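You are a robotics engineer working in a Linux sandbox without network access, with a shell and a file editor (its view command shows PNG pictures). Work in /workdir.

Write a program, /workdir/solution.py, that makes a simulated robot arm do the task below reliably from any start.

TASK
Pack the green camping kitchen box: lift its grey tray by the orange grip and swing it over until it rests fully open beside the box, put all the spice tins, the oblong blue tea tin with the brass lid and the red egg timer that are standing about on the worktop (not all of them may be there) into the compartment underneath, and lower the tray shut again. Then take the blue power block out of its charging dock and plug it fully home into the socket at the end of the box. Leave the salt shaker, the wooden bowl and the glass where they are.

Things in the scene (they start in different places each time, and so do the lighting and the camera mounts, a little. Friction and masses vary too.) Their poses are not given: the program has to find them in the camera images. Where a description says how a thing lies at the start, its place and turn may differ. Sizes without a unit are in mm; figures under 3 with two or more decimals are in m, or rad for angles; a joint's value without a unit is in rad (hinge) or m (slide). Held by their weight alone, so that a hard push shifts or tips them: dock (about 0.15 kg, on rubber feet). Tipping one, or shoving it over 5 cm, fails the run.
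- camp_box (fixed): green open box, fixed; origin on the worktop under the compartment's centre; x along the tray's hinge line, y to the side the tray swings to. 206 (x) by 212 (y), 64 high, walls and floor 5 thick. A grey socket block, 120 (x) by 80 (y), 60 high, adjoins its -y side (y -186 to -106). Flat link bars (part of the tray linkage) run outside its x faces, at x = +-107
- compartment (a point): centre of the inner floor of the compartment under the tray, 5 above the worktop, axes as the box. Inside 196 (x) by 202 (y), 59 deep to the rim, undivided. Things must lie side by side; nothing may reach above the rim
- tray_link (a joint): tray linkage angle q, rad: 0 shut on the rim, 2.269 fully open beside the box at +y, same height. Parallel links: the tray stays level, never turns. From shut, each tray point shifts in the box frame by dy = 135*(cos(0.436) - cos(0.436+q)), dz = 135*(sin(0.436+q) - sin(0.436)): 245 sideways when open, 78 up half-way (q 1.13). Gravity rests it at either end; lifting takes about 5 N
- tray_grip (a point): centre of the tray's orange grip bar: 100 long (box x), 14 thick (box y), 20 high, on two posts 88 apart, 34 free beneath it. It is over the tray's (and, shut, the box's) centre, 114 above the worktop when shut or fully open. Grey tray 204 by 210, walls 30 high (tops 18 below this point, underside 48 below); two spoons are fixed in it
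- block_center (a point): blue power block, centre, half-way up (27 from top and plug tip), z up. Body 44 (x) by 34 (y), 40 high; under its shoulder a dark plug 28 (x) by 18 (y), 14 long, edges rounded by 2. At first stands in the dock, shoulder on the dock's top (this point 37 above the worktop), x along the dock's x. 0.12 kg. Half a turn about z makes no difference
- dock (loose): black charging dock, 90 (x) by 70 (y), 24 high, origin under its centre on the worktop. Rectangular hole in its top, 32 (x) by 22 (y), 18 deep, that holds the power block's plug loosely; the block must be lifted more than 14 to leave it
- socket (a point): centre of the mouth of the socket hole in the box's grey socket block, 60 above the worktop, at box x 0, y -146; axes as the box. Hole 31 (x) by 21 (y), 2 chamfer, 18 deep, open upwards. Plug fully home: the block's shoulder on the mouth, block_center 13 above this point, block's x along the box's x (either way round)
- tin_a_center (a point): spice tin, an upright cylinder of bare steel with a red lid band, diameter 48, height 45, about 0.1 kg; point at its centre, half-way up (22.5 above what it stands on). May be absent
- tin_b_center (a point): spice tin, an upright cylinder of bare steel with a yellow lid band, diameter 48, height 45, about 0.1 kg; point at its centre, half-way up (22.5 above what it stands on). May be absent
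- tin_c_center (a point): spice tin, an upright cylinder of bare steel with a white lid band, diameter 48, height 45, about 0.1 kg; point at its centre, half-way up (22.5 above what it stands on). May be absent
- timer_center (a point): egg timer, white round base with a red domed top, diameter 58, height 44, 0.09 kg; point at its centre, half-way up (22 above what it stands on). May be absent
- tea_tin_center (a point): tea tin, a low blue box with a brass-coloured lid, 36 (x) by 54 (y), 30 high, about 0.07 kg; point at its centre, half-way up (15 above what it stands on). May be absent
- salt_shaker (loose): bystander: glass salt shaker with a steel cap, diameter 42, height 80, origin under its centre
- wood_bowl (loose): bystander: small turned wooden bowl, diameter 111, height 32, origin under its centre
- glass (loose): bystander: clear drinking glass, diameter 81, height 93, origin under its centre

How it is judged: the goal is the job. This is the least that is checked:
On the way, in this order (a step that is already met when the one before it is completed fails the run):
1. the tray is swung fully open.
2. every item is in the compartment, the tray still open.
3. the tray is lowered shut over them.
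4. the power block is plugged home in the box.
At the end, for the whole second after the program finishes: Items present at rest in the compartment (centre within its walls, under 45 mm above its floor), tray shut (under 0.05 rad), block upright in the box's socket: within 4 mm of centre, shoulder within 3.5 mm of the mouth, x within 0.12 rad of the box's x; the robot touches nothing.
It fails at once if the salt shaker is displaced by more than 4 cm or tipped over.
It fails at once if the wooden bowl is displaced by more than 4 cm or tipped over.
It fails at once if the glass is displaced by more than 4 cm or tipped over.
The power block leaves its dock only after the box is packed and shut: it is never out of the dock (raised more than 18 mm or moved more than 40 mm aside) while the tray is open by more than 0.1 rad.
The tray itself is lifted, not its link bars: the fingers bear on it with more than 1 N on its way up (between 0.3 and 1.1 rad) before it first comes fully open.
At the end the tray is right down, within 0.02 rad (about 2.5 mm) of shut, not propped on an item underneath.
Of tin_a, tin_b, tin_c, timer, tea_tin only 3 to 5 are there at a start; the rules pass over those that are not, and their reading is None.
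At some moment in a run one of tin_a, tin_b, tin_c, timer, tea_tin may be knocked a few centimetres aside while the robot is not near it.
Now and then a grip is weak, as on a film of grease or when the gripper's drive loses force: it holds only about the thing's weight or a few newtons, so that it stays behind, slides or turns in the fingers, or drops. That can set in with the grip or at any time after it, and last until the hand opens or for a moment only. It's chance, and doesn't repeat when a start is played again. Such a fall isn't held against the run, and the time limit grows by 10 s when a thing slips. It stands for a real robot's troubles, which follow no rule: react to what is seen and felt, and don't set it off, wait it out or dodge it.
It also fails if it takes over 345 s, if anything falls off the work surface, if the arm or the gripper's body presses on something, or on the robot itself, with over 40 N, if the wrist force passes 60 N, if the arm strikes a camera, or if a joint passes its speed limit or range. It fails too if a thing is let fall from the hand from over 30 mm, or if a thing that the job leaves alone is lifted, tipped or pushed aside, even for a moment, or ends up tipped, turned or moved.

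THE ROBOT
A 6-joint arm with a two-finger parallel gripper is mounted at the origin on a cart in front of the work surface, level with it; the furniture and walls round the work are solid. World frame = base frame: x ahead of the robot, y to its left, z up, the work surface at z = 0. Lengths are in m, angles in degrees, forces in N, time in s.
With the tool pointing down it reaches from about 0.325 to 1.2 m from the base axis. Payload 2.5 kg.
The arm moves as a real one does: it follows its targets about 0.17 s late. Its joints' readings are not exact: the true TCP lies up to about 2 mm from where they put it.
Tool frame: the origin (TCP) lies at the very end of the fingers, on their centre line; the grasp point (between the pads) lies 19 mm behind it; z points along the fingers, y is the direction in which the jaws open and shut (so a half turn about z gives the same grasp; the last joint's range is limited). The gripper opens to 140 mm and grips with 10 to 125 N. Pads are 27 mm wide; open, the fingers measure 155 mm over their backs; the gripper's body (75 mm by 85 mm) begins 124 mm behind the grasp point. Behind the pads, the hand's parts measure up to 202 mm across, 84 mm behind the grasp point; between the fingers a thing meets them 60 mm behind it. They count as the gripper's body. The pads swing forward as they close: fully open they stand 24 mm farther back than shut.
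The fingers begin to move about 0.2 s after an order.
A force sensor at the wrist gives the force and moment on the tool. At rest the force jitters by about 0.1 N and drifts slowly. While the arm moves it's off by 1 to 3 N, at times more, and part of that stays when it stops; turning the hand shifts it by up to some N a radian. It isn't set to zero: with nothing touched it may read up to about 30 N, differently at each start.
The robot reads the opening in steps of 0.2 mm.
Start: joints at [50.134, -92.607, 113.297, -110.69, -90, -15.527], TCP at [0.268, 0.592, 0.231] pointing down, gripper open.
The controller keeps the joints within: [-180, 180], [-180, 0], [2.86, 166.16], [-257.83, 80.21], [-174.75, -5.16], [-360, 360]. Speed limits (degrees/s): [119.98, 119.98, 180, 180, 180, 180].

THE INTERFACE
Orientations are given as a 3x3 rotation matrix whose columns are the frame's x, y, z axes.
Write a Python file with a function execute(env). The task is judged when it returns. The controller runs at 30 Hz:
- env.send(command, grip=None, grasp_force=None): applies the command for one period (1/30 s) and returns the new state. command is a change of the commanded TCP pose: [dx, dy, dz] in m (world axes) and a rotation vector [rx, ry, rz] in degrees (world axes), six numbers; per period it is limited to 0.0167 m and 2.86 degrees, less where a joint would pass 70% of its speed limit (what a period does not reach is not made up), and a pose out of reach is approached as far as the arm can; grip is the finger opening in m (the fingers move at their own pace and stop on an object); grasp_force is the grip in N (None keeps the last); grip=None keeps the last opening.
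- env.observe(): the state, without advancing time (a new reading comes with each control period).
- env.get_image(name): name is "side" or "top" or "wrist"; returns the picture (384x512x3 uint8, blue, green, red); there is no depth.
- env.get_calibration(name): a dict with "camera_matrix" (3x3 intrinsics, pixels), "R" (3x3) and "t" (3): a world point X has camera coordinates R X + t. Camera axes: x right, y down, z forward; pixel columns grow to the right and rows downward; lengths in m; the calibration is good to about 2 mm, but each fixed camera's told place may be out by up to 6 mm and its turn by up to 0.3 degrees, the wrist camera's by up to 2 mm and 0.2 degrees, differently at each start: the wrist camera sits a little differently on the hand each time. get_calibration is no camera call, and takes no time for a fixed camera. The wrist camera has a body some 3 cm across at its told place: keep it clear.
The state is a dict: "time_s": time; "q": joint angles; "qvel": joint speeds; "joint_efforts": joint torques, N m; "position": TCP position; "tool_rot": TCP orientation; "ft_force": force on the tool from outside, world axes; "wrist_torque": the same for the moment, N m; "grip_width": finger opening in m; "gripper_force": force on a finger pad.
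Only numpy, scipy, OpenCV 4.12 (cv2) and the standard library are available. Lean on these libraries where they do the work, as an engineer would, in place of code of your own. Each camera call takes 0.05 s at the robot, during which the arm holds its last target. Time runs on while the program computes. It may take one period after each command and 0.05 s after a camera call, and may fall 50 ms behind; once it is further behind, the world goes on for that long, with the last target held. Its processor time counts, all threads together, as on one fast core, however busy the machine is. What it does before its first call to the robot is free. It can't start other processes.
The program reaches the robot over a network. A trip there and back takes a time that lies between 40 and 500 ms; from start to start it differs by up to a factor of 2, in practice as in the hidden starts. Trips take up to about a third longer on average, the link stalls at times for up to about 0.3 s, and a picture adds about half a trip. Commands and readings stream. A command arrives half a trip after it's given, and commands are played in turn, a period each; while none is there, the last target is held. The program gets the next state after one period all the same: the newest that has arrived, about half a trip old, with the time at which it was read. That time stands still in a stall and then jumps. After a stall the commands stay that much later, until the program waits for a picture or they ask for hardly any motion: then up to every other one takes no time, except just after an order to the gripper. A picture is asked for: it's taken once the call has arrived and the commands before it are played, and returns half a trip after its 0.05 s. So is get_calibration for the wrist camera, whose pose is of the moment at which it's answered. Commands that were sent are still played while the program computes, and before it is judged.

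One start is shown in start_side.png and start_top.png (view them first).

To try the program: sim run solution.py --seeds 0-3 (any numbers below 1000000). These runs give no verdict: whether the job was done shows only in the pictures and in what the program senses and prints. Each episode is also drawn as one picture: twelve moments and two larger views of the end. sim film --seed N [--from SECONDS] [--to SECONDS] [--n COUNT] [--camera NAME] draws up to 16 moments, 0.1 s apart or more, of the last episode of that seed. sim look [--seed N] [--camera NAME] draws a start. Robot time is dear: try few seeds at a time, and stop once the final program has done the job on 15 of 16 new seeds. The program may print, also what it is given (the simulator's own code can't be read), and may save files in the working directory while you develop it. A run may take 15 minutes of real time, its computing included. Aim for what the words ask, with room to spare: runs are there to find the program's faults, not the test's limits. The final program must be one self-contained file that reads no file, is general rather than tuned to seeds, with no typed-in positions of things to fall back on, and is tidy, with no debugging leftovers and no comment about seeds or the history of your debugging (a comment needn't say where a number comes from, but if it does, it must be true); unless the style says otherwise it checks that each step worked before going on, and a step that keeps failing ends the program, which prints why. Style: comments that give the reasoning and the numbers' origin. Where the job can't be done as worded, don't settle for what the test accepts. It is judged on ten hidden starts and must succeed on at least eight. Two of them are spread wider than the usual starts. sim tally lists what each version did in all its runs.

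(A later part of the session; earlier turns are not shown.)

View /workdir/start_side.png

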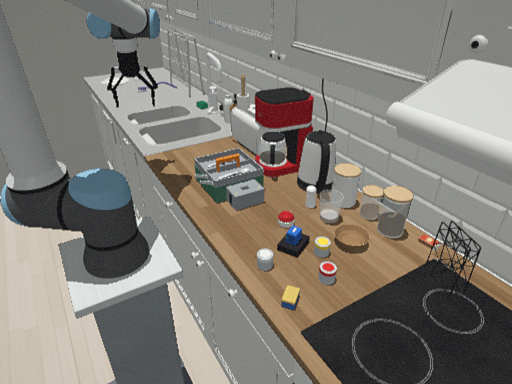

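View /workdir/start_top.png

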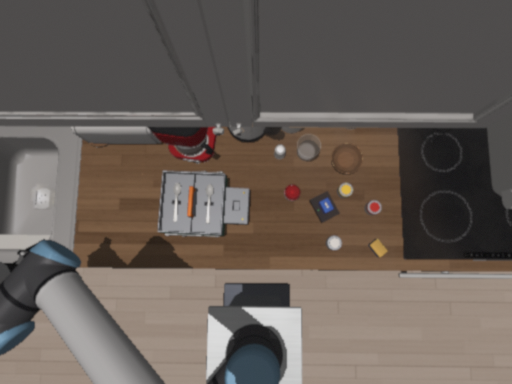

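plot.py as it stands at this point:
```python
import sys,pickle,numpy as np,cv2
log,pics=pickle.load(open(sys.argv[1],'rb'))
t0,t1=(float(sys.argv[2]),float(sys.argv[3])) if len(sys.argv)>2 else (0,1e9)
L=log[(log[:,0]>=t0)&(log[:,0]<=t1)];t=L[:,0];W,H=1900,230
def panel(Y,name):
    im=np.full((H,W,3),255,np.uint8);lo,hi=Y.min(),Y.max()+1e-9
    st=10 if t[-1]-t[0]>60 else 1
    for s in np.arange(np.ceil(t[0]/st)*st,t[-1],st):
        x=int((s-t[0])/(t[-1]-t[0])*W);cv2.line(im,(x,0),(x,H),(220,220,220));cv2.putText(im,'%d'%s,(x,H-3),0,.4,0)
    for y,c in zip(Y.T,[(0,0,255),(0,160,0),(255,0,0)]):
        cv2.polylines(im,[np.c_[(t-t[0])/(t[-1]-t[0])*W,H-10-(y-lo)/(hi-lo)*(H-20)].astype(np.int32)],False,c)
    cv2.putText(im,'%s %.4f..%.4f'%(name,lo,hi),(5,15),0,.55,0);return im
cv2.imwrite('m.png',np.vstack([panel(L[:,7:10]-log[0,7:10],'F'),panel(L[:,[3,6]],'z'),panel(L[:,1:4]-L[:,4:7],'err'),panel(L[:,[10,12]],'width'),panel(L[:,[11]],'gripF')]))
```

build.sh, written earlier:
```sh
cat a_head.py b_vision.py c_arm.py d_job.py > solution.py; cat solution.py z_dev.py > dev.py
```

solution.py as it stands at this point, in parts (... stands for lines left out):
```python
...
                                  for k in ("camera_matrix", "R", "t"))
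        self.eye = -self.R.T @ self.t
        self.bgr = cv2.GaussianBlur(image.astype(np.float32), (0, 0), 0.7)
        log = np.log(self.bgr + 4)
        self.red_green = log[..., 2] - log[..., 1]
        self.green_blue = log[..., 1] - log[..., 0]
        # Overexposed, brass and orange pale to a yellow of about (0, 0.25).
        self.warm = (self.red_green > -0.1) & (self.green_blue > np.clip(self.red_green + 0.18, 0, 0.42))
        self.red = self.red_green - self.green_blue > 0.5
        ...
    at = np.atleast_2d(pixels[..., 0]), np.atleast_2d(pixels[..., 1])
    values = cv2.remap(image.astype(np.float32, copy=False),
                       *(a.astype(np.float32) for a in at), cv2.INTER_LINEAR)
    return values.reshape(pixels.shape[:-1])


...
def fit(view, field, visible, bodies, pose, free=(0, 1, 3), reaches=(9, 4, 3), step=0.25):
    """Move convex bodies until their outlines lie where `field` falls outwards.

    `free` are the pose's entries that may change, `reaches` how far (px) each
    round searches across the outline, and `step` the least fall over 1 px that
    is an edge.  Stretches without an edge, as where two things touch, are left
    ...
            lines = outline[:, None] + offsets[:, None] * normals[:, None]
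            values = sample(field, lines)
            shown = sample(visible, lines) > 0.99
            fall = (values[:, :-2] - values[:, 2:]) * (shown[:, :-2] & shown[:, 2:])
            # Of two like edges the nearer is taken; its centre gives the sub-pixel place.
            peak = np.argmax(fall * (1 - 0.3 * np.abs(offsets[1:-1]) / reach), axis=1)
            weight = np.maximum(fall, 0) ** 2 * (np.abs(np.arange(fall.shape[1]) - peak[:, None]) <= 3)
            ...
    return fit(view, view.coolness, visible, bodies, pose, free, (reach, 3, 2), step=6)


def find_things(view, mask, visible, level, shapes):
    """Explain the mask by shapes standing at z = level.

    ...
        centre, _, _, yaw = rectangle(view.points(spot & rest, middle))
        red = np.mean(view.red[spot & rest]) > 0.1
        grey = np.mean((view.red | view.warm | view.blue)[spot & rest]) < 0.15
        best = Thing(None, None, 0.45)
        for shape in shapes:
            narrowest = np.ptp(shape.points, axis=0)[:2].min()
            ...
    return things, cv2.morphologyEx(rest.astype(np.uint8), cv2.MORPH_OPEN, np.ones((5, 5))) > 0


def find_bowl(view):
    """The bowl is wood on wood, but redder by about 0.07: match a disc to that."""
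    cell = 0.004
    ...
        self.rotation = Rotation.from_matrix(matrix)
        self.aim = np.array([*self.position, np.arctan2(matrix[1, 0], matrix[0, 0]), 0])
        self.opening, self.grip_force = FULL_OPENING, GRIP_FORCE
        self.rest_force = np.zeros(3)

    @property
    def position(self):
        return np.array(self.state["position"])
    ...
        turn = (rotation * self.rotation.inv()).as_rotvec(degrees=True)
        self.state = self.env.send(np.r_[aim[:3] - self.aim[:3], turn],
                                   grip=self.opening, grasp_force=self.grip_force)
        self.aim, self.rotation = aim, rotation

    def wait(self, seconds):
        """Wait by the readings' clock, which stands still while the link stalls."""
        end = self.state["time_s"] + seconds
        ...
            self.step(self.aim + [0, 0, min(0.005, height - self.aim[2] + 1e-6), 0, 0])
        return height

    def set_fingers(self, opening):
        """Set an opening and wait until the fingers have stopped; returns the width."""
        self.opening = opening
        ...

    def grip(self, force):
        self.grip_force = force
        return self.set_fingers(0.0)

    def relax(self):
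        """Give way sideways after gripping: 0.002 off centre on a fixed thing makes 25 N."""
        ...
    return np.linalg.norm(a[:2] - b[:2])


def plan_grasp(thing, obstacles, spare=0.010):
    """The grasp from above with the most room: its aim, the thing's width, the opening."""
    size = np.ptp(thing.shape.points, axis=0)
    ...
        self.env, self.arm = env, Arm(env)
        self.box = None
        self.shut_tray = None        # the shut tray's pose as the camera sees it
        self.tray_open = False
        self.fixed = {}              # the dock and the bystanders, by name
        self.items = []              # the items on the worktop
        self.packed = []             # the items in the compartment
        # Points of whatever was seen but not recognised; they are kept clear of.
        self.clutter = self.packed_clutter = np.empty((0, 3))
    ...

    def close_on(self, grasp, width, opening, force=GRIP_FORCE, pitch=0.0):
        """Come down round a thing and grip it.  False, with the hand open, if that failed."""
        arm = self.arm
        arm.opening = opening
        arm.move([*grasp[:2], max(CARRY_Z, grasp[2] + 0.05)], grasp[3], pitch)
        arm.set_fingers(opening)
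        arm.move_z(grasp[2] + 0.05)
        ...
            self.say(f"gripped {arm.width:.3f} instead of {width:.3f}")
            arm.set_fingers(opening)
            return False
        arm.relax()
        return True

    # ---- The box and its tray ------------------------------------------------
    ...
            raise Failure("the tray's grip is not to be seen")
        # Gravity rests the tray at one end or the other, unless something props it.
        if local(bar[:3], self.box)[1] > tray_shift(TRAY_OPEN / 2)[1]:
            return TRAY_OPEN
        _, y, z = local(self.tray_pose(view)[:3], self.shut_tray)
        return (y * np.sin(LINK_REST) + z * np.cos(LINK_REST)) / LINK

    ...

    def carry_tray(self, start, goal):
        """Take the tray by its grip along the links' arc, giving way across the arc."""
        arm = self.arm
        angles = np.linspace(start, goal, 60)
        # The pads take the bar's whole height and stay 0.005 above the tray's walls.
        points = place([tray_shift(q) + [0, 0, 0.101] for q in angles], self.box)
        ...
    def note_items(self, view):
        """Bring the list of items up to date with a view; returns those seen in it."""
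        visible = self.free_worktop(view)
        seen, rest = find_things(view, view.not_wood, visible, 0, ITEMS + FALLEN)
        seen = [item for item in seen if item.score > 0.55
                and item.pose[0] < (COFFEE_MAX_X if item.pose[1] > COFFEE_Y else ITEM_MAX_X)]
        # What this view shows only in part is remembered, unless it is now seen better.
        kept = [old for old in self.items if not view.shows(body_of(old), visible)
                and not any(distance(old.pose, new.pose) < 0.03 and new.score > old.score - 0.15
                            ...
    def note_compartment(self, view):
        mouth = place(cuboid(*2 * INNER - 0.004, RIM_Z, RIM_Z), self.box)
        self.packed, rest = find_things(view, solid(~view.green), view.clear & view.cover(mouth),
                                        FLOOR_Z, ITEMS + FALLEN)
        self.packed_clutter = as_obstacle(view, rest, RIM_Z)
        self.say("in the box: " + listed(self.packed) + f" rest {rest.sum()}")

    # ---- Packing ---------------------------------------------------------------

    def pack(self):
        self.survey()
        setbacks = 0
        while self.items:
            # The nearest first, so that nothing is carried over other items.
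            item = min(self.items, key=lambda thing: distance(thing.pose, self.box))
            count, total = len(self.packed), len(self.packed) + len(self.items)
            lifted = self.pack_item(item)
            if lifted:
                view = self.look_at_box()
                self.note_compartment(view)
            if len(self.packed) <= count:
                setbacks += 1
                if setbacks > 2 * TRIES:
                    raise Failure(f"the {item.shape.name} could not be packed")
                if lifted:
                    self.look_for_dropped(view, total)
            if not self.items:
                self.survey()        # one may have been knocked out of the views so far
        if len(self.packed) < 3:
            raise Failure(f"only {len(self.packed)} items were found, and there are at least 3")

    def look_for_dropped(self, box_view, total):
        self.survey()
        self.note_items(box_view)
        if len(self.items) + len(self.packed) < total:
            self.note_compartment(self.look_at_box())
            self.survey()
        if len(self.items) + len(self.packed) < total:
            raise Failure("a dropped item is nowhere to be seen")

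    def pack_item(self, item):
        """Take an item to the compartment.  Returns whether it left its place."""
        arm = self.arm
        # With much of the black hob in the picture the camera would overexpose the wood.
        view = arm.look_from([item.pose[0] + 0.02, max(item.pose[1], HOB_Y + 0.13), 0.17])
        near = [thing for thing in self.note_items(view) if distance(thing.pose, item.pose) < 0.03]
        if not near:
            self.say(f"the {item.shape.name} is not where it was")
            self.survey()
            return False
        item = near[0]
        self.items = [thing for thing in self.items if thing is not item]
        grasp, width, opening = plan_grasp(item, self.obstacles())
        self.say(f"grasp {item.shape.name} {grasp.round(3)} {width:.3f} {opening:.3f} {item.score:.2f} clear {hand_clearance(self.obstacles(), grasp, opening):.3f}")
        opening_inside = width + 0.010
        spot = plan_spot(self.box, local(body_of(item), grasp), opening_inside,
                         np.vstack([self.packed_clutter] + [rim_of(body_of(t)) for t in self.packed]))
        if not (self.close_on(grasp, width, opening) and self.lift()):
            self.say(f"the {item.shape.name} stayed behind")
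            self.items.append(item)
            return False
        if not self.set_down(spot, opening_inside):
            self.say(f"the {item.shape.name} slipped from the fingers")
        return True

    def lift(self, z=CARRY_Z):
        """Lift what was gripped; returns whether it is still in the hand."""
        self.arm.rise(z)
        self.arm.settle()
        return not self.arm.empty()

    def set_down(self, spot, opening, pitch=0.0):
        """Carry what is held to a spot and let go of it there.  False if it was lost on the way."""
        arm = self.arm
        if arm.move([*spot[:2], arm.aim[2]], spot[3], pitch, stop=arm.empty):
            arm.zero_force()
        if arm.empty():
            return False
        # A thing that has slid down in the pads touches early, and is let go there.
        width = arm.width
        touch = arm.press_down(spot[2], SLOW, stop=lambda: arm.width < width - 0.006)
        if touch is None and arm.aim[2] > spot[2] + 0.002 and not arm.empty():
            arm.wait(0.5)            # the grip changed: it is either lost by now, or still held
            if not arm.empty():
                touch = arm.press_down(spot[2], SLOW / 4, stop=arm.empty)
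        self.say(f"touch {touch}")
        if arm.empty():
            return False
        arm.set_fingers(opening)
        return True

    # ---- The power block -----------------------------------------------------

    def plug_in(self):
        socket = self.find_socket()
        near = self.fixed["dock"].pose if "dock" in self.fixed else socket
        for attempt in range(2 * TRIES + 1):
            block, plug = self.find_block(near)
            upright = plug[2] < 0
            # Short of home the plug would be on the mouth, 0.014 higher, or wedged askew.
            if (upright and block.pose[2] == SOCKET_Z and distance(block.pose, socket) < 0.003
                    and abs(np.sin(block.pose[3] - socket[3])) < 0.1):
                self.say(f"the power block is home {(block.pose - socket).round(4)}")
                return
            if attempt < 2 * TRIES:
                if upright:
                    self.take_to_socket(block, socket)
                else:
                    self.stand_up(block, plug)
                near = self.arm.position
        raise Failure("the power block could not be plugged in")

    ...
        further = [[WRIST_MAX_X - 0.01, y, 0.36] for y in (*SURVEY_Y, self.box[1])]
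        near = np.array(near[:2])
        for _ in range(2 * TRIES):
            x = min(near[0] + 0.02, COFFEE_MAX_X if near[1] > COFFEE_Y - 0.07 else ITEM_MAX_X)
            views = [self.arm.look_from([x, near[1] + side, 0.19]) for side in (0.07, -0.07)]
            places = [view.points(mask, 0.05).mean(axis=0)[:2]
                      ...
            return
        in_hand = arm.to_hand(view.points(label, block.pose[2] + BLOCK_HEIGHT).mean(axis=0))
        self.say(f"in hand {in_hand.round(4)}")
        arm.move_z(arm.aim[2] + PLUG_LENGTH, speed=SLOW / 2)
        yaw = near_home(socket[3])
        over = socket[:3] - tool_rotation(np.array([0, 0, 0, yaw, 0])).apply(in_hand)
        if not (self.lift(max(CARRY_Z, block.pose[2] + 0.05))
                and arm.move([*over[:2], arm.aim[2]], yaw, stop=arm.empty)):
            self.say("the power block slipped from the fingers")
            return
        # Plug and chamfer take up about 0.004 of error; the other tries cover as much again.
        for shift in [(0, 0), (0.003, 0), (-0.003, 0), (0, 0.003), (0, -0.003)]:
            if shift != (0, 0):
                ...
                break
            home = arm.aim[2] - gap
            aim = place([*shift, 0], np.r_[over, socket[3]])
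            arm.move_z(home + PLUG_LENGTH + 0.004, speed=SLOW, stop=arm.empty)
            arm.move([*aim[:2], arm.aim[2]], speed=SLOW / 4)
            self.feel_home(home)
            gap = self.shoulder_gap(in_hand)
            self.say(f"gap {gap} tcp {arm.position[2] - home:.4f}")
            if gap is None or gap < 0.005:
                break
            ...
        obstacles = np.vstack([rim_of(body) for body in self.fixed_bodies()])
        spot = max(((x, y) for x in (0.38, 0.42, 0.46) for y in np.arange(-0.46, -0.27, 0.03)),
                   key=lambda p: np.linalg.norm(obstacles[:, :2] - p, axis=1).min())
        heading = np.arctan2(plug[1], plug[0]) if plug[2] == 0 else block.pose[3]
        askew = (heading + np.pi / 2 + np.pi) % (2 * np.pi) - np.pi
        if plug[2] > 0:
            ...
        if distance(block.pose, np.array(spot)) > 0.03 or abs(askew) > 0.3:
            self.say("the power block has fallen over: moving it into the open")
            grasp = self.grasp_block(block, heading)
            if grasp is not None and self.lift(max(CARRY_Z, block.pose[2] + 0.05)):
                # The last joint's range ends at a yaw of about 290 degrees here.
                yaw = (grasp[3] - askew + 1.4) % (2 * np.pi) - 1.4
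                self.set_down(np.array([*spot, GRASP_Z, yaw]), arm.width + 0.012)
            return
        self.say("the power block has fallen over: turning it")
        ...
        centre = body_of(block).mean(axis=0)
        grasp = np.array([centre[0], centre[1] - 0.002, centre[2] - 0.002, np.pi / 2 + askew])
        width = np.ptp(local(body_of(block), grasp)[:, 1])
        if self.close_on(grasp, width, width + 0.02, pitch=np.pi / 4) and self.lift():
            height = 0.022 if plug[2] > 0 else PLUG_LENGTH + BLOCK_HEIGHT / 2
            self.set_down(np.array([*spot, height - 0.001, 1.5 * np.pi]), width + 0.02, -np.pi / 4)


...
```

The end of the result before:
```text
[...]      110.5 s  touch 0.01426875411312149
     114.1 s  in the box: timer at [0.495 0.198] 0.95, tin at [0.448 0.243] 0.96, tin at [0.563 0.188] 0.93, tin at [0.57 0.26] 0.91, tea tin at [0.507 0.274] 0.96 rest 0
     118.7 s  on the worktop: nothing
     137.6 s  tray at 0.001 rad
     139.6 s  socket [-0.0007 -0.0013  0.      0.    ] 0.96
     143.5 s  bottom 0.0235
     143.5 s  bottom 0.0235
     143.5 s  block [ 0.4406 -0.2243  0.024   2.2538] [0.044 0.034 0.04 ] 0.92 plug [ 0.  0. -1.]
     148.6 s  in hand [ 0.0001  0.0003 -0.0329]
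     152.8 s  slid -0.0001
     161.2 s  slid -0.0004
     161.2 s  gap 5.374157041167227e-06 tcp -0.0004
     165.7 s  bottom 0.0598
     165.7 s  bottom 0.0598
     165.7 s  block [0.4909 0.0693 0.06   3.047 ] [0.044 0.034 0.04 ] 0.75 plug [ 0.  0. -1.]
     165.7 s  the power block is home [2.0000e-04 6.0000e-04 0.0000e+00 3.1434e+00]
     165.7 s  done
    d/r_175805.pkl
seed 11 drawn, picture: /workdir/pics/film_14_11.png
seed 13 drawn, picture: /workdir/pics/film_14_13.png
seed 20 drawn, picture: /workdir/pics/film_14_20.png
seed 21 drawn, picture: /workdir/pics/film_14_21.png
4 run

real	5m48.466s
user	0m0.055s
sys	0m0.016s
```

```bash
cd /workdir; python3 plot.py d/r_168291.pkl 35 46; mv m.png ma.png; python3 plot.py d/r_224114.pkl 30 36; mv m.png mb.png; python3 plot.py d/r_232392.pkl 5 22; python3 -c "
import cv2,numpy as np
cv2.imwrite('m2.png',np.hstack([cv2.resize(cv2.imread(f),(950,900),interpolation=cv2.INTER_AREA) for f in ['ma.png','mb.png']]))
import pickle
for f in ['168291','175805','232392','224114']:
  log,_=pickle.load(open(f'd/r_{f}.pkl','rb'));F=np.linalg.norm(log[:,7:10]-log[0,7:10],axis=1)
  print(f,[(int(t),int(F[(log[:,0]>=t)&(log[:,0]<t+2)].max())) for t in np.arange(2,log[-1,0]-3,2) if F[(log[:,0]>=t)&(log[:,0]<t+2)].max(initial=0)>14])
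"
```

View /workdir/m2.png

View /workdir/m.png

View /workdir/pics/film_14_20.png

```text
168291 [(8, 31), (10, 21), (44, 39), (144, 32)]
175805 [(8, 29), (110, 33), (124, 33), (126, 17)]
232392 [(8, 33), (10, 16), (94, 33), (96, 16)]
224114 [(8, 14)]
```

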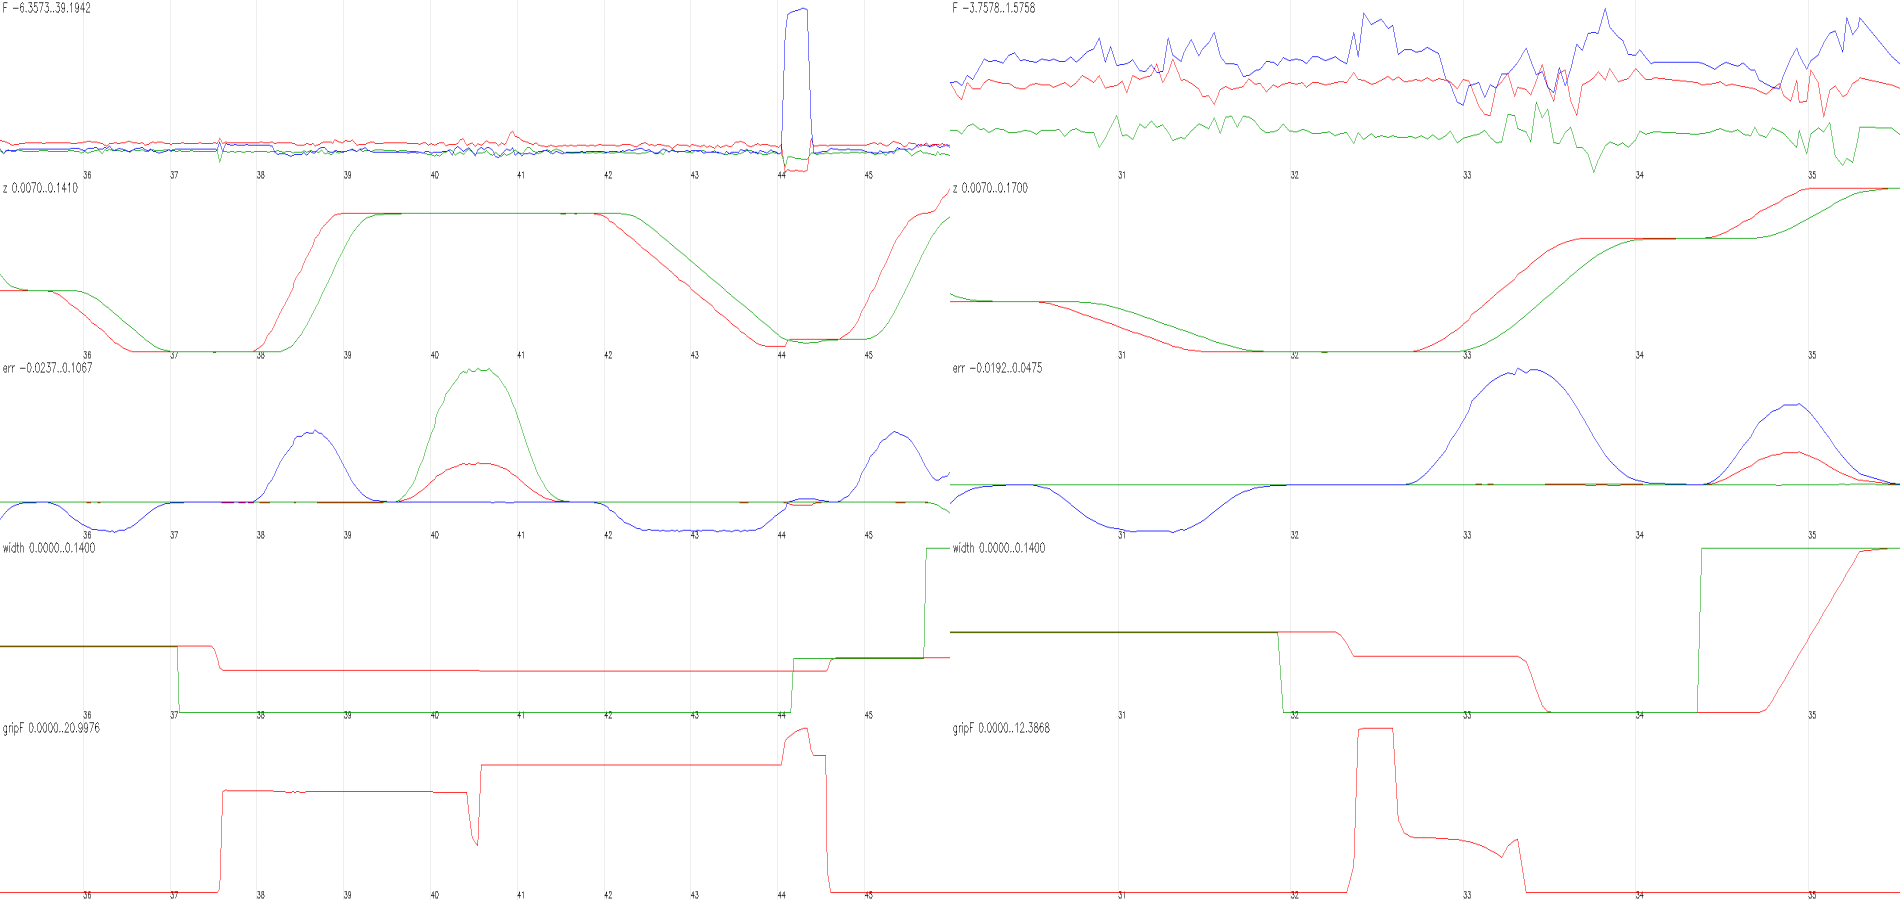

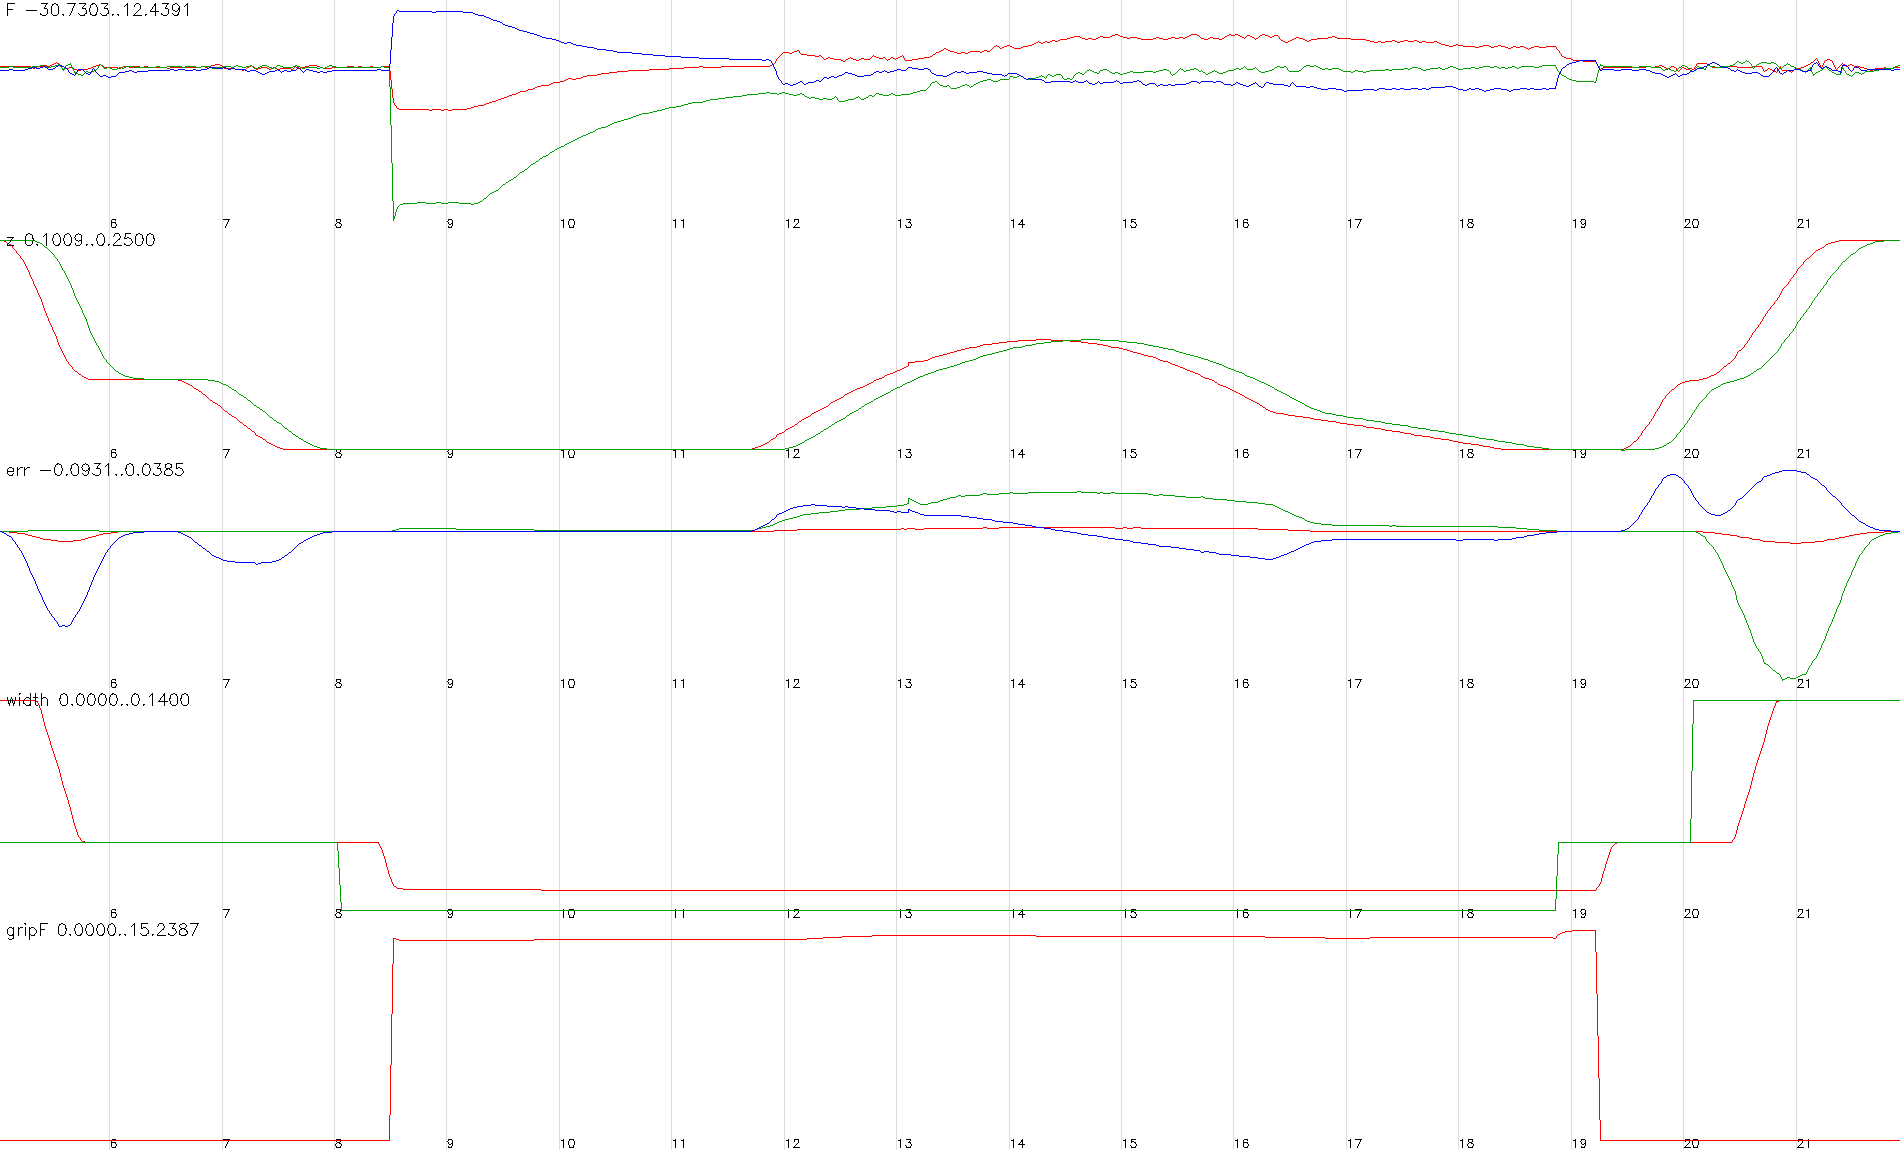

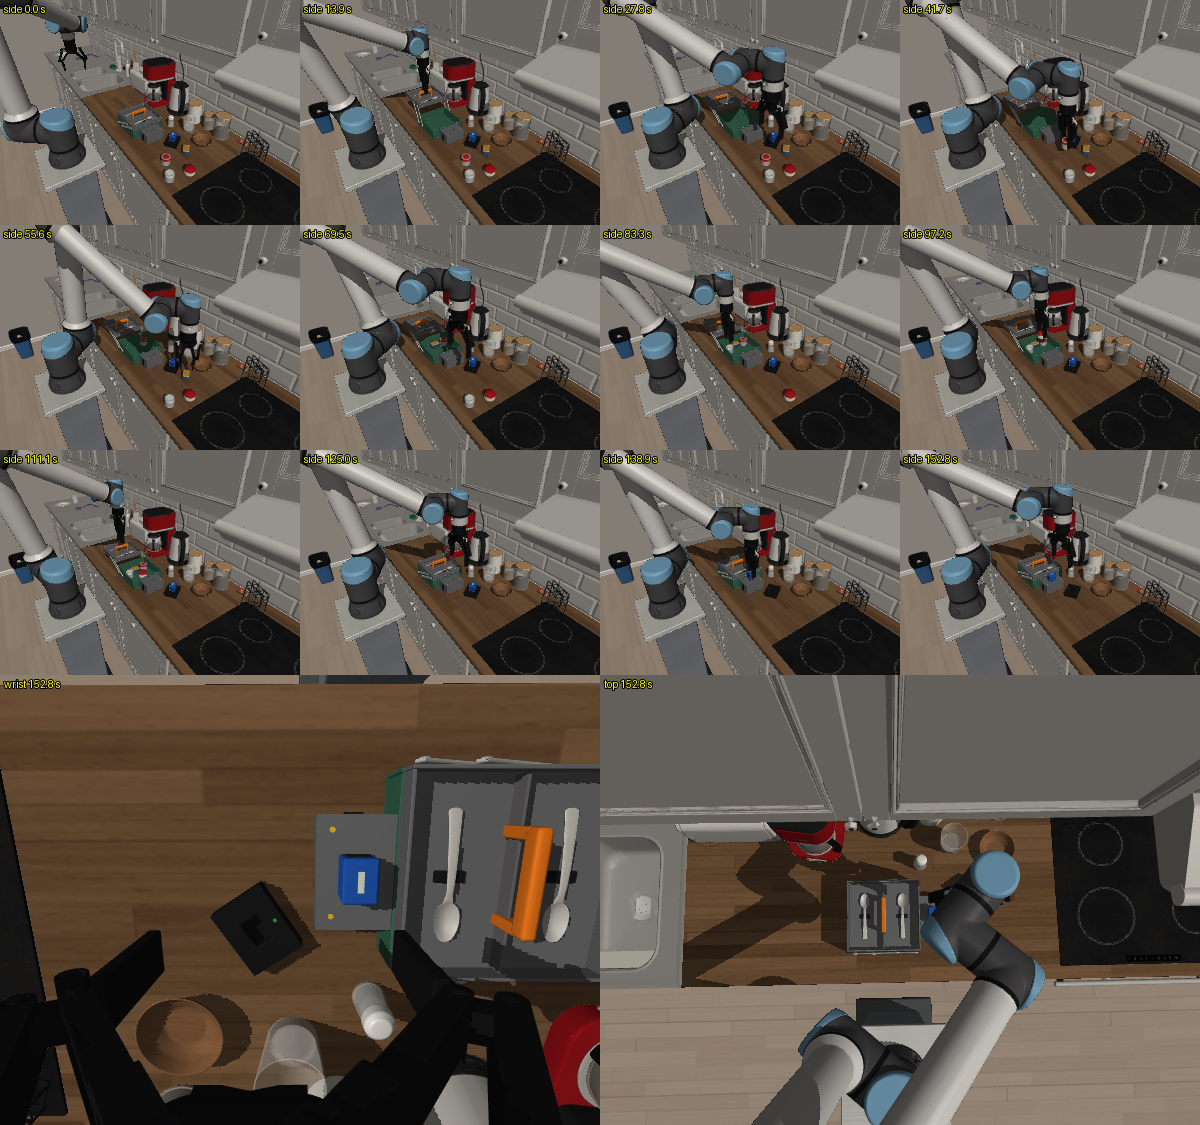

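```bash
cd /workdir; python3 - <<'E'
b=open('b_vision.py').read()
b=b.replace('''        log = np.log(self.bgr + 4)
        self.red_green = log[..., 2] - log[..., 1]
        self.green_blue = log[..., 1] - log[..., 0]
''','''        self.log = np.log(self.bgr + 4)
        self.red_green = self.log[..., 2] - self.log[..., 1]
        self.green_blue = self.log[..., 1] - self.log[..., 0]
''')
b=b.replace("values.reshape(pixels.shape[:-1])","values.reshape(pixels.shape[:-1] + image.shape[2:])")
b=b.replace('''            fall = (values[:, :-2] - values[:, 2:]) * (shown[:, :-2] & shown[:, 2:])
''','''            fall = values[:, :-2] - values[:, 2:]
            if fall.ndim == 3:
                fall = np.linalg.norm(fall, axis=2)
            fall *= shown[:, :-2] & shown[:, 2:]
''')
b=b.replace('''    `free` are the pose's''','''    In a field of colours any change counts as a fall.
    `free` are the pose's''')
b=b.replace("def find_things(view, mask, visible, level, shapes):","def find_things(view, mask, visible, level, shapes, least_score=0.55):").replace("Thing(None, None, 0.45)","Thing(None, None, least_score)")
b=b.replace('''def find_bowl(''','''def find_on_socket_block(view, earlier, box, name):
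    """An item that was dropped on the socket block, or None.

    Steel on grey has no telling colour.  An earlier picture from the same place
    shows roughly where it is, with its shadow, and its edges show exactly where.
    """
    change = view.log - earlier.log
    change = np.abs(change - np.median(change[view.clear], axis=0)).max(axis=2)
    above = view.cover(place(cuboid(0.120, 0.090, SOCKET_Z, SOCKET_Z + 0.03, y=SOCKET_Y), box))
    changed = ndimage.binary_opening(above & view.clear & (change > 0.1), iterations=2)
    if changed.sum() < 400:          # about half of the smallest item
        return None
    points = view.points(changed, SOCKET_Z + 0.022)
    starts = points[np.linspace(0, len(points) - 1, 14).astype(int)[1:-1], :2]
    found = []
    for shape in (shape for shape in ITEMS + FALLEN if shape.name == name):
        for start in (starts + points[:, :2].mean(axis=0)) / 2:
            for yaw in [0] if shape.round else np.arange(0, np.pi, np.pi / 4):
                pose, score = fit(view, view.log, view.clear, [shape.points], [*start, SOCKET_Z, yaw],
                                  (0, 1) if shape.round else (0, 1, 3), step=0.04)
                # The outline should hold what changed, and little else.
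                found.append(Thing(shape, pose, score * np.mean(change[view.cover(place(shape.points, pose))] > 0.05)))
    best = max(found, key=lambda thing: thing.score)
    return best if best.score > 0.4 else None


def find_bowl(''')
open('b_vision.py','w').write(b)

c=open('c_arm.py').read()
c=c.replace('''        self.rest_force = np.zeros(3)
''','''        self.rest_force = np.zeros(3)
        self.was_weak = False        # whether the present grip has been felt to weaken
''')
c=c.replace('''        self.aim, self.rotation = aim, rotation
''','''        self.aim, self.rotation = aim, rotation
        self.was_weak |= self.weak()
''')
c=c.replace('''        return self.set_fingers(0.0)
''','''        width = self.set_fingers(0.0)
        self.was_weak = False
        return width

    def weak(self):
        """Whether the pads press too lightly; weak grips read a third to a half of the order."""
        return self.state["gripper_force"] < 0.7 * self.grip_force
''')
c=c.replace('''    def set_fingers(''','''    def lower(self, z, top):
        """Bring what is held down to z, or until it touches.  False if it is lost.

        `top` is the height of its top once it is down.  Should it drop out, the
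        fingers shut and would strike that top before the news arrived, so they
        creep past that height.  Below it the thing lands before it can leave them.
        """
        def lost():
            return self.width < width - 0.006

        self.zero_force()
        for goal, speed in ((top + 0.003, SLOW), (top - 0.005, 1.5 * CREEP), (z, SLOW)):
            goal = max(goal, z)
            while self.aim[2] > goal + 0.0005 and not self.empty():
                # After a slip it hangs lower, and is pinched harder: it must be landed gently.
                width = self.width
                gentle = self.was_weak and goal < top
                if self.press_down(goal, 1.5 * CREEP if gentle else speed, stop=lost) is not None:
                    return not self.empty()
                if lost():
                    self.wait(0.4)
        return not self.empty()

    def set_fingers(''')
open('c_arm.py','w').write(c)

d=open('d_job.py').read()
i,j=d.index("    def pack(self):"),d.index("    # ---- The power block")
d=d[:i]+'''    def pack(self):
        self.survey()
        setbacks = 0
        while self.items:
            # The nearest first, so that nothing is carried over other items.
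            item = min(self.items, key=lambda thing: distance(thing.pose, self.box))
            count, total = len(self.packed), len(self.packed) + len(self.items)
            if self.pack_item(item):
                view = self.look_at_box()
                self.note_compartment(view)
                if len(self.packed) <= count:
                    self.look_for_dropped(item.shape.name, view, total)
            setbacks += len(self.packed) <= count
            if setbacks > 2 * TRIES:
                raise Failure(f"the {item.shape.name} could not be packed")
            if not self.items:
                self.survey()        # one may have been knocked out of the views so far
        if len(self.packed) < 3:
            raise Failure(f"only {len(self.packed)} items were found, and there are at least 3")

    def look_for_dropped(self, name, box_view, total):
        """Account for all the items again after one did not arrive in the compartment."""
        found = find_on_socket_block(box_view, self.empty_box_view, self.box, name)
        if found:
            self.say("on the socket block: " + listed([found]))
            self.items.append(found)
            return
        for _ in range(2):
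            self.survey()
            self.note_items(box_view)
            if len(self.items) + len(self.packed) >= total:
                return
            # It may lean on something, and then fits its shape less well.
            self.least_score = 0.3
            box_view = self.look_at_box()
            self.note_compartment(box_view)
        raise Failure(f"the dropped {name} is nowhere to be seen")

    def look_closely(self, item):
        """The item as it stands just now (it may have been knocked), or None."""
        if item.pose[2] > 0:
            return item              # on the socket block, where it was seen a moment ago
        # With much of the black hob in the picture the camera would overexpose the wood.
        view = self.arm.look_from([min(item.pose[0] + 0.02, farthest_x(item.pose[1])),
                                   max(item.pose[1], HOB_Y + 0.13), 0.17])
        return next((seen for seen in self.note_items(view) if distance(seen.pose, item.pose) < 0.03), None)

    def pack_item(self, listed_item):
        """Take an item to the compartment.  Returns False if it is still on the list."""
        item = self.look_closely(listed_item)
        if item is None:
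            self.say(f"the {listed_item.shape.name} is not where it was")
            self.survey()
            return False
        self.items = [thing for thing in self.items if thing is not item]
        grasp, width, opening = plan_grasp(item, self.obstacles())
        self.say(f"grasp {item.shape.name} {grasp.round(3)} {width:.3f} {opening:.3f} {item.score:.2f} clear {hand_clearance(self.obstacles(), grasp, opening):.3f}")
        height, opening_inside = item.shape.points[:, 2].max(), width + 0.010
        spot = plan_spot(self.box, local(body_of(item), grasp), opening_inside,
                         np.vstack([self.packed_clutter] + [rim_of(body_of(t)) for t in self.packed]))
        if not self.close_on(grasp, width, opening):
            if item.pose[2] == 0:
                self.items.append(item)
                return False
        elif self.lift(height):
            self.set_down(spot, FLOOR_Z + height, opening_inside)
        return True

    def lift(self, height):
        """Lift the gripped thing, which is this tall.  Returns whether it can be carried on."""
        arm = self.arm
        start, opening = arm.aim[2], arm.width + 0.010
        arm.move_z(start + PLUG_LENGTH, speed=SLOW)      # gently off its place, or out of its hole
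        arm.rise(max(CARRY_Z, start + 0.05))
        arm.settle()
        if arm.empty():
            self.say("it slipped from the fingers")
            return False
        if arm.weak():
            self.say("the grip has gone weak: putting it back")
            if arm.lower(start, start - GRASP_Z + height):
                arm.set_fingers(opening)
            return False
        return True

    def carry(self, spot, pitch=0.0):
        """Carry what is held to above a spot.  Returns whether it is still in the hand."""
        if not self.arm.move([*spot[:2], self.arm.aim[2]], spot[3], pitch, stop=self.arm.empty):
            self.say("it slipped from the fingers on the way")
        return not self.arm.empty()

    def set_down(self, spot, top, opening, pitch=0.0):
        """Carry what is held to a spot, where its top will be at `top`, and let go of it."""
        if self.carry(spot, pitch):
            if self.arm.lower(spot[2], top):
                self.say(f"down {self.arm.aim[2] - spot[2]:.4f} {self.arm.was_weak}")
                self.arm.set_fingers(opening)
            else:
                self.say("it slipped from the fingers on the way down")

'''+d[j:]
d=d.replace('''        arm.relax()
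        return True''','''        if arm.weak():
            self.say("the grip is weak: taking a new one")
            arm.set_fingers(opening)
            return False
        arm.relax()
        return True''')
d=d.replace('''        seen, rest = find_things(view, view.not_wood, visible, 0, ITEMS + FALLEN)
        seen = [item for item in seen if item.score > 0.55
                and item.pose[0] < (COFFEE_MAX_X if item.pose[1] > COFFEE_Y else ITEM_MAX_X)]
''','''        seen, rest = find_things(view, view.not_wood, visible, 0, ITEMS + FALLEN, self.least_score)
        seen = [item for item in seen if item.pose[0] < farthest_x(item.pose[1])]
''')
d=d.replace("FLOOR_Z, ITEMS + FALLEN)","FLOOR_Z, ITEMS + FALLEN, self.least_score - 0.1)")
d=d.replace('''        self.tray_open = False
''','''        self.tray_open = False
        self.empty_box_view = None
        self.least_score = 0.55      # how well an outline must fit to count as an item
''',1)
d=d.replace('''            return TRAY_OPEN
        _, y''','''            self.empty_box_view = view
            return TRAY_OPEN
        _, y''')
d=d.replace('''def plan_grasp''','''def farthest_x(y):
    return COFFEE_MAX_X if y > COFFEE_Y else ITEM_MAX_X


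def plan_grasp''',1)
d=d.replace("x = min(near[0] + 0.02, COFFEE_MAX_X if near[1] > COFFEE_Y - 0.07 else ITEM_MAX_X)","x = min(near[0] + 0.02, farthest_x(near[1] + 0.07))")
d=d.replace('''        arm.move_z(arm.aim[2] + PLUG_LENGTH, speed=SLOW / 2)
''','')
d=d.replace('''        if not (self.lift(max(CARRY_Z, block.pose[2] + 0.05))
                and arm.move([*over[:2], arm.aim[2]], yaw, stop=arm.empty)):
            self.say("the power block slipped from the fingers")
            return
''','''        if not (self.lift(BLOCK_HEIGHT) and self.carry(np.r_[over, yaw])):
            return
''')
d=d.replace('''            arm.move_z(home + PLUG_LENGTH + 0.004, speed=SLOW, stop=arm.empty)
            arm.move([*aim[:2], arm.aim[2]], speed=SLOW / 4)
            self.feel_home(home)
''','''            arm.move([*aim[:2], arm.aim[2]], speed=SLOW / 4)
            if arm.lower(home + PLUG_LENGTH + 0.003, SOCKET_Z + BLOCK_HEIGHT):
                self.feel_home(home)
''')
d=d.replace('''        arm = self.arm
        arm.zero_force()
        for z, speed in ((home + PLUG_LENGTH - 0.004, CREEP), (home + 0.003, 3 * CREEP), (home - 0.004, CREEP)):
''','''        arm = self.arm
        for z, speed in ((home + PLUG_LENGTH - 0.004, CREEP), (home + 0.003, 2 * CREEP), (home - 0.004, CREEP)):
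''')
d=d.replace('''            if grasp is not None and self.lift(max(CARRY_Z, block.pose[2] + 0.05)):''','''            if grasp is not None and self.lift(height):''')
d=d.replace("self.set_down(np.array([*spot, GRASP_Z, yaw]), arm.width + 0.012)","self.set_down(np.array([*spot, GRASP_Z, yaw]), height, arm.width + 0.012)")
d=d.replace('''        heading = np.arctan2''','''        height = block.shape.points[:, 2].max()
        heading = np.arctan2''')
d=d.replace('''pitch=np.pi / 4) and self.lift():
            height = 0.022 if plug[2] > 0 else PLUG_LENGTH + BLOCK_HEIGHT / 2
            self.set_down(np.array([*spot, height - 0.001, 1.5 * np.pi]), width + 0.02, -np.pi / 4)''','''pitch=np.pi / 4) and self.lift(height):
            # From upside down it comes to lie on a side, at most 0.044 tall.
            middle = 0.022 if plug[2] > 0 else PLUG_LENGTH + BLOCK_HEIGHT / 2
            self.set_down(np.array([*spot, middle - 0.001, 1.5 * np.pi]), middle + 0.02, width + 0.02, -np.pi / 4)''')
open('d_job.py','w').write(d)
E
sh build.sh; python3 -m pyflakes solution.py
cat > z_inj.py <<'E'

# ---- staged mishaps, for testing the recovery only ----
_set_down = Job.set_down
_n = [0]
def _staged(self, spot, top, opening, pitch=0.0):
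    _n[0] += 1
    a = self.arm
    if _n[0] == 1:      # put it on the socket block
        _set_down(self, np.r_[self.in_box(0.02, SOCKET_Y - 0.005, SOCKET_Z + GRASP_Z), spot[3] + 0.4], top + 0.055, opening)
    elif _n[0] == 3:    # lay it over on the worktop
        _set_down(self, np.r_[0.40, self.box[1] - 0.30, 0.032, np.pi / 2], 0.05, opening + 0.01, 0.9)
    elif _n[0] == 5:    # lay it over on the socket block
        _set_down(self, np.r_[self.in_box(0.0, SOCKET_Y - 0.0, SOCKET_Z + 0.03), np.pi], 0.11, opening, 0.0)
    else:
        _set_down(self, spot, top, opening, pitch)
Job.set_down = _staged
E
cat > z_inj2.py <<'E'

# ---- staged mishap: lay the block on its side first ----
def _run(self):
    self.find_box(); self.survey(); self.items = []
    a = self.arm
    block, plug = self.find_block(self.fixed["dock"].pose)
    obstacles = self.obstacles()
    yaw = near_home(block.pose[3])
    self.close_on(np.r_[block.pose[:3] + [0, 0, 0.018], yaw], 0.034, 0.054, pitch=np.pi / 4 * 0.6)
    self.lift(0.04)
    th = _items + [t for t in self.fixed.values()]
    P = np.vstack([rim_of(body_of(t)) for t in th] + [obstacles])
    spot = max(((x, y) for x in (0.37, 0.4, 0.43) for y in np.arange(-0.4, -0.1, 0.02)), key=lambda p: np.linalg.norm(P[:, :2] - p, axis=1).min())
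    self.set_down(np.r_[spot, 0.034, 1.5 * np.pi - 0.5], 0.05, 0.06, -0.85)
    self.items = _items
    self.plug_in()
_items = []
_sv = Job.survey
def _survey(self):
    _sv(self); _items[:] = self.items
Job.survey = _survey
Job.run = _run
E
cat solution.py z_inj.py z_dev.py > inj1.py; cat solution.py z_inj2.py z_dev.py > inj2.py; sim run inj1.py --seeds 3 & sim run inj2.py --seeds 11; wait
```

```text
seed 11: ran (87.65 s, 2.58 s of it while the program computed)
  peaks (forces smoothed over 0.04 s; joint_speed as a share of its limit): {'wrist_N': 3.54, 'joint_speed': 0.6}
  printed:
       3.4 s  box at [0.466 0.218], turned -6.3 deg 0.59
       9.8 s  to keep clear of: dock at [ 0.494 -0.107] 0.98, shaker at [ 0.677 -0.107] 0.92, glass at [ 0.712 -0.201] 0.86, bowl at [ 0.661 -0.352] 0.05
       9.8 s  on the worktop: tin at [ 0.344 -0.312] 0.95, tin at [ 0.589 -0.221] 0.98, tea tin at [ 0.42  -0.448] 0.97
      16.2 s  bottom 0.0226
      16.2 s  bottom 0.0226
      16.2 s  block [ 0.4938 -0.1069  0.024   2.5731] [0.044 0.034 0.04 ] 0.91 plug [ 0.  0. -1.]
      30.4 s  down 0.0000 False
      34.5 s  socket [-0.0008 -0.0013  0.      0.    ] 0.98
      42.5 s  bottom 0.0066
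      42.5 s  bottom 0.0066
      42.5 s  bottom 0.0096
      42.5 s  bottom 0.0096
      42.5 s  bottom 0.0046
      42.5 s  bottom 0.0046
      42.5 s  block [ 0.3767 -0.1704  0.      1.0005] [0.04  0.034 0.044] 0.81 plug [-0.54 -0.84  0.  ]
      42.5 s  the power block has fallen over: moving it into the open
      57.3 s  down 0.0000 False
      63.6 s  bottom 0.0074
      63.6 s  bottom 0.0074
      63.6 s  bottom 0.0104
      63.6 s  bottom 0.0104
      63.6 s  bottom 0.0054
      63.6 s  bottom 0.0054
      63.6 s  block [ 0.3804 -0.4605  0.0054  1.6166] [0.04  0.034 0.044] 0.69 plug [ 0.05 -1.    0.  ]
      63.6 s  the power block has fallen over: turning it
      79.9 s  down 0.0000 False
      86.2 s  bottom 0.0118
      86.2 s  bottom 0.0118
      86.2 s  block [ 0.3823 -0.4629  0.014   1.5883] [0.044 0.034 0.04 ] 0.74 plug [ 0.  0. -1.]
      86.2 s  stopped: the power block lies where the fingers cannot get round it
    d/r_232392.pkl
seed 11 drawn, picture: /workdir/pics/film_16_11.png
1 run
seed 3: ran (206.42 s, 7.33 s of it while the program computed)
  peaks (forces smoothed over 0.04 s; joint_speed as a share of its limit): {'wrist_N': 12.45, 'joint_speed': 0.67}
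  printed:
       3.5 s  box at [0.435 0.213], turned 0.7 deg 0.63
      20.4 s  tray at 2.269 rad
      25.3 s  to keep clear of: dock at [ 0.505 -0.166] 0.98, shaker at [ 0.649 -0.055] 0.93, glass at [ 0.699 -0.195] 0.96, bowl at [ 0.689 -0.348] 0.04
      25.3 s  on the worktop: timer at [ 0.454 -0.064] 0.93, tin at [ 0.596 -0.236] 0.99, tea tin at [ 0.473 -0.299] 0.87
      29.0 s  grasp timer [ 0.455 -0.064  0.007  3.142] 0.058 0.078 0.82 clear 0.015
      41.3 s  down 0.0000 False
      44.6 s  in the box: nothing rest 0
      44.6 s  on the socket block: timer at [0.456 0.063] 0.80
      44.6 s  grasp timer [0.456 0.063 0.067 1.92 ] 0.058 0.078 0.80 clear 0.017
      58.9 s  down 0.0000 False
      62.4 s  in the box: timer at [0.492 0.259] 0.91 rest 0
      65.4 s  grasp tin [ 0.595 -0.237  0.007  3.142] 0.048 0.068 0.93 clear 0.034
      79.5 s  down 0.0000 False
      84.2 s  in the box: timer at [0.492 0.26 ] 0.92 rest 0
      89.1 s  on the worktop: tin at [ 0.401 -0.05 ] 0.77, tea tin at [ 0.452 -0.231] 0.96
      92.4 s  grasp tin [ 0.401 -0.049  0.007  3.154] 0.045 0.065 0.92 clear 0.035
     106.3 s  down 0.0000 False
     109.8 s  in the box: timer at [0.492 0.259] 0.90, tin at [0.426 0.267] 0.84 rest 0
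     112.7 s  grasp tea tin [ 0.452 -0.23   0.007  4.615] 0.054 0.074 0.93 clear 0.020
     126.9 s  down 0.0000 False
     130.2 s  in the box: timer at [0.492 0.26 ] 0.92, tin at [0.426 0.267] 0.85 rest 0
     130.2 s  on the socket block: tea tin at [0.444 0.065] 0.81
     130.2 s  grasp tea tin [0.444 0.065 0.067 1.598] 0.036 0.056 0.81 clear 0.029
     145.5 s  down 0.0000 False
     149.5 s  in the box: timer at [0.492 0.26 ] 0.91, tin at [0.426 0.267] 0.85, tea tin at [0.493 0.187] 0.95 rest 0
     154.5 s  on the worktop: nothing
     172.5 s  tray at 0.000 rad
     174.6 s  socket [-0.0008 -0.001   0.      0.    ] 0.98
     178.8 s  bottom 0.0242
     178.8 s  bottom 0.0242
     178.8 s  block [ 0.5035 -0.1667  0.024   3.0196] [0.044 0.034 0.04 ] 0.91 plug [ 0.  0. -1.]
     183.7 s  in hand [ 0.0015  0.0001 -0.0329]
     187.9 s  slid -0.0001
     200.2 s  slid -0.0001
     200.2 s  gap -0.00020599334359413385 tcp -0.0004
     205.0 s  bottom 0.0593
     205.0 s  bottom 0.0593
     205.0 s  block [0.437  0.0664 0.06   0.0151] [0.044 0.034 0.04 ] 0.78 plug [ 0.  0. -1.]
     205.0 s  the power block is home [0.0009 0.0001 0.     0.0034]
     205.0 s  done
    d/r_158325.pkl
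seed 3 drawn, picture: /workdir/pics/film_15_3.png
1 run
```

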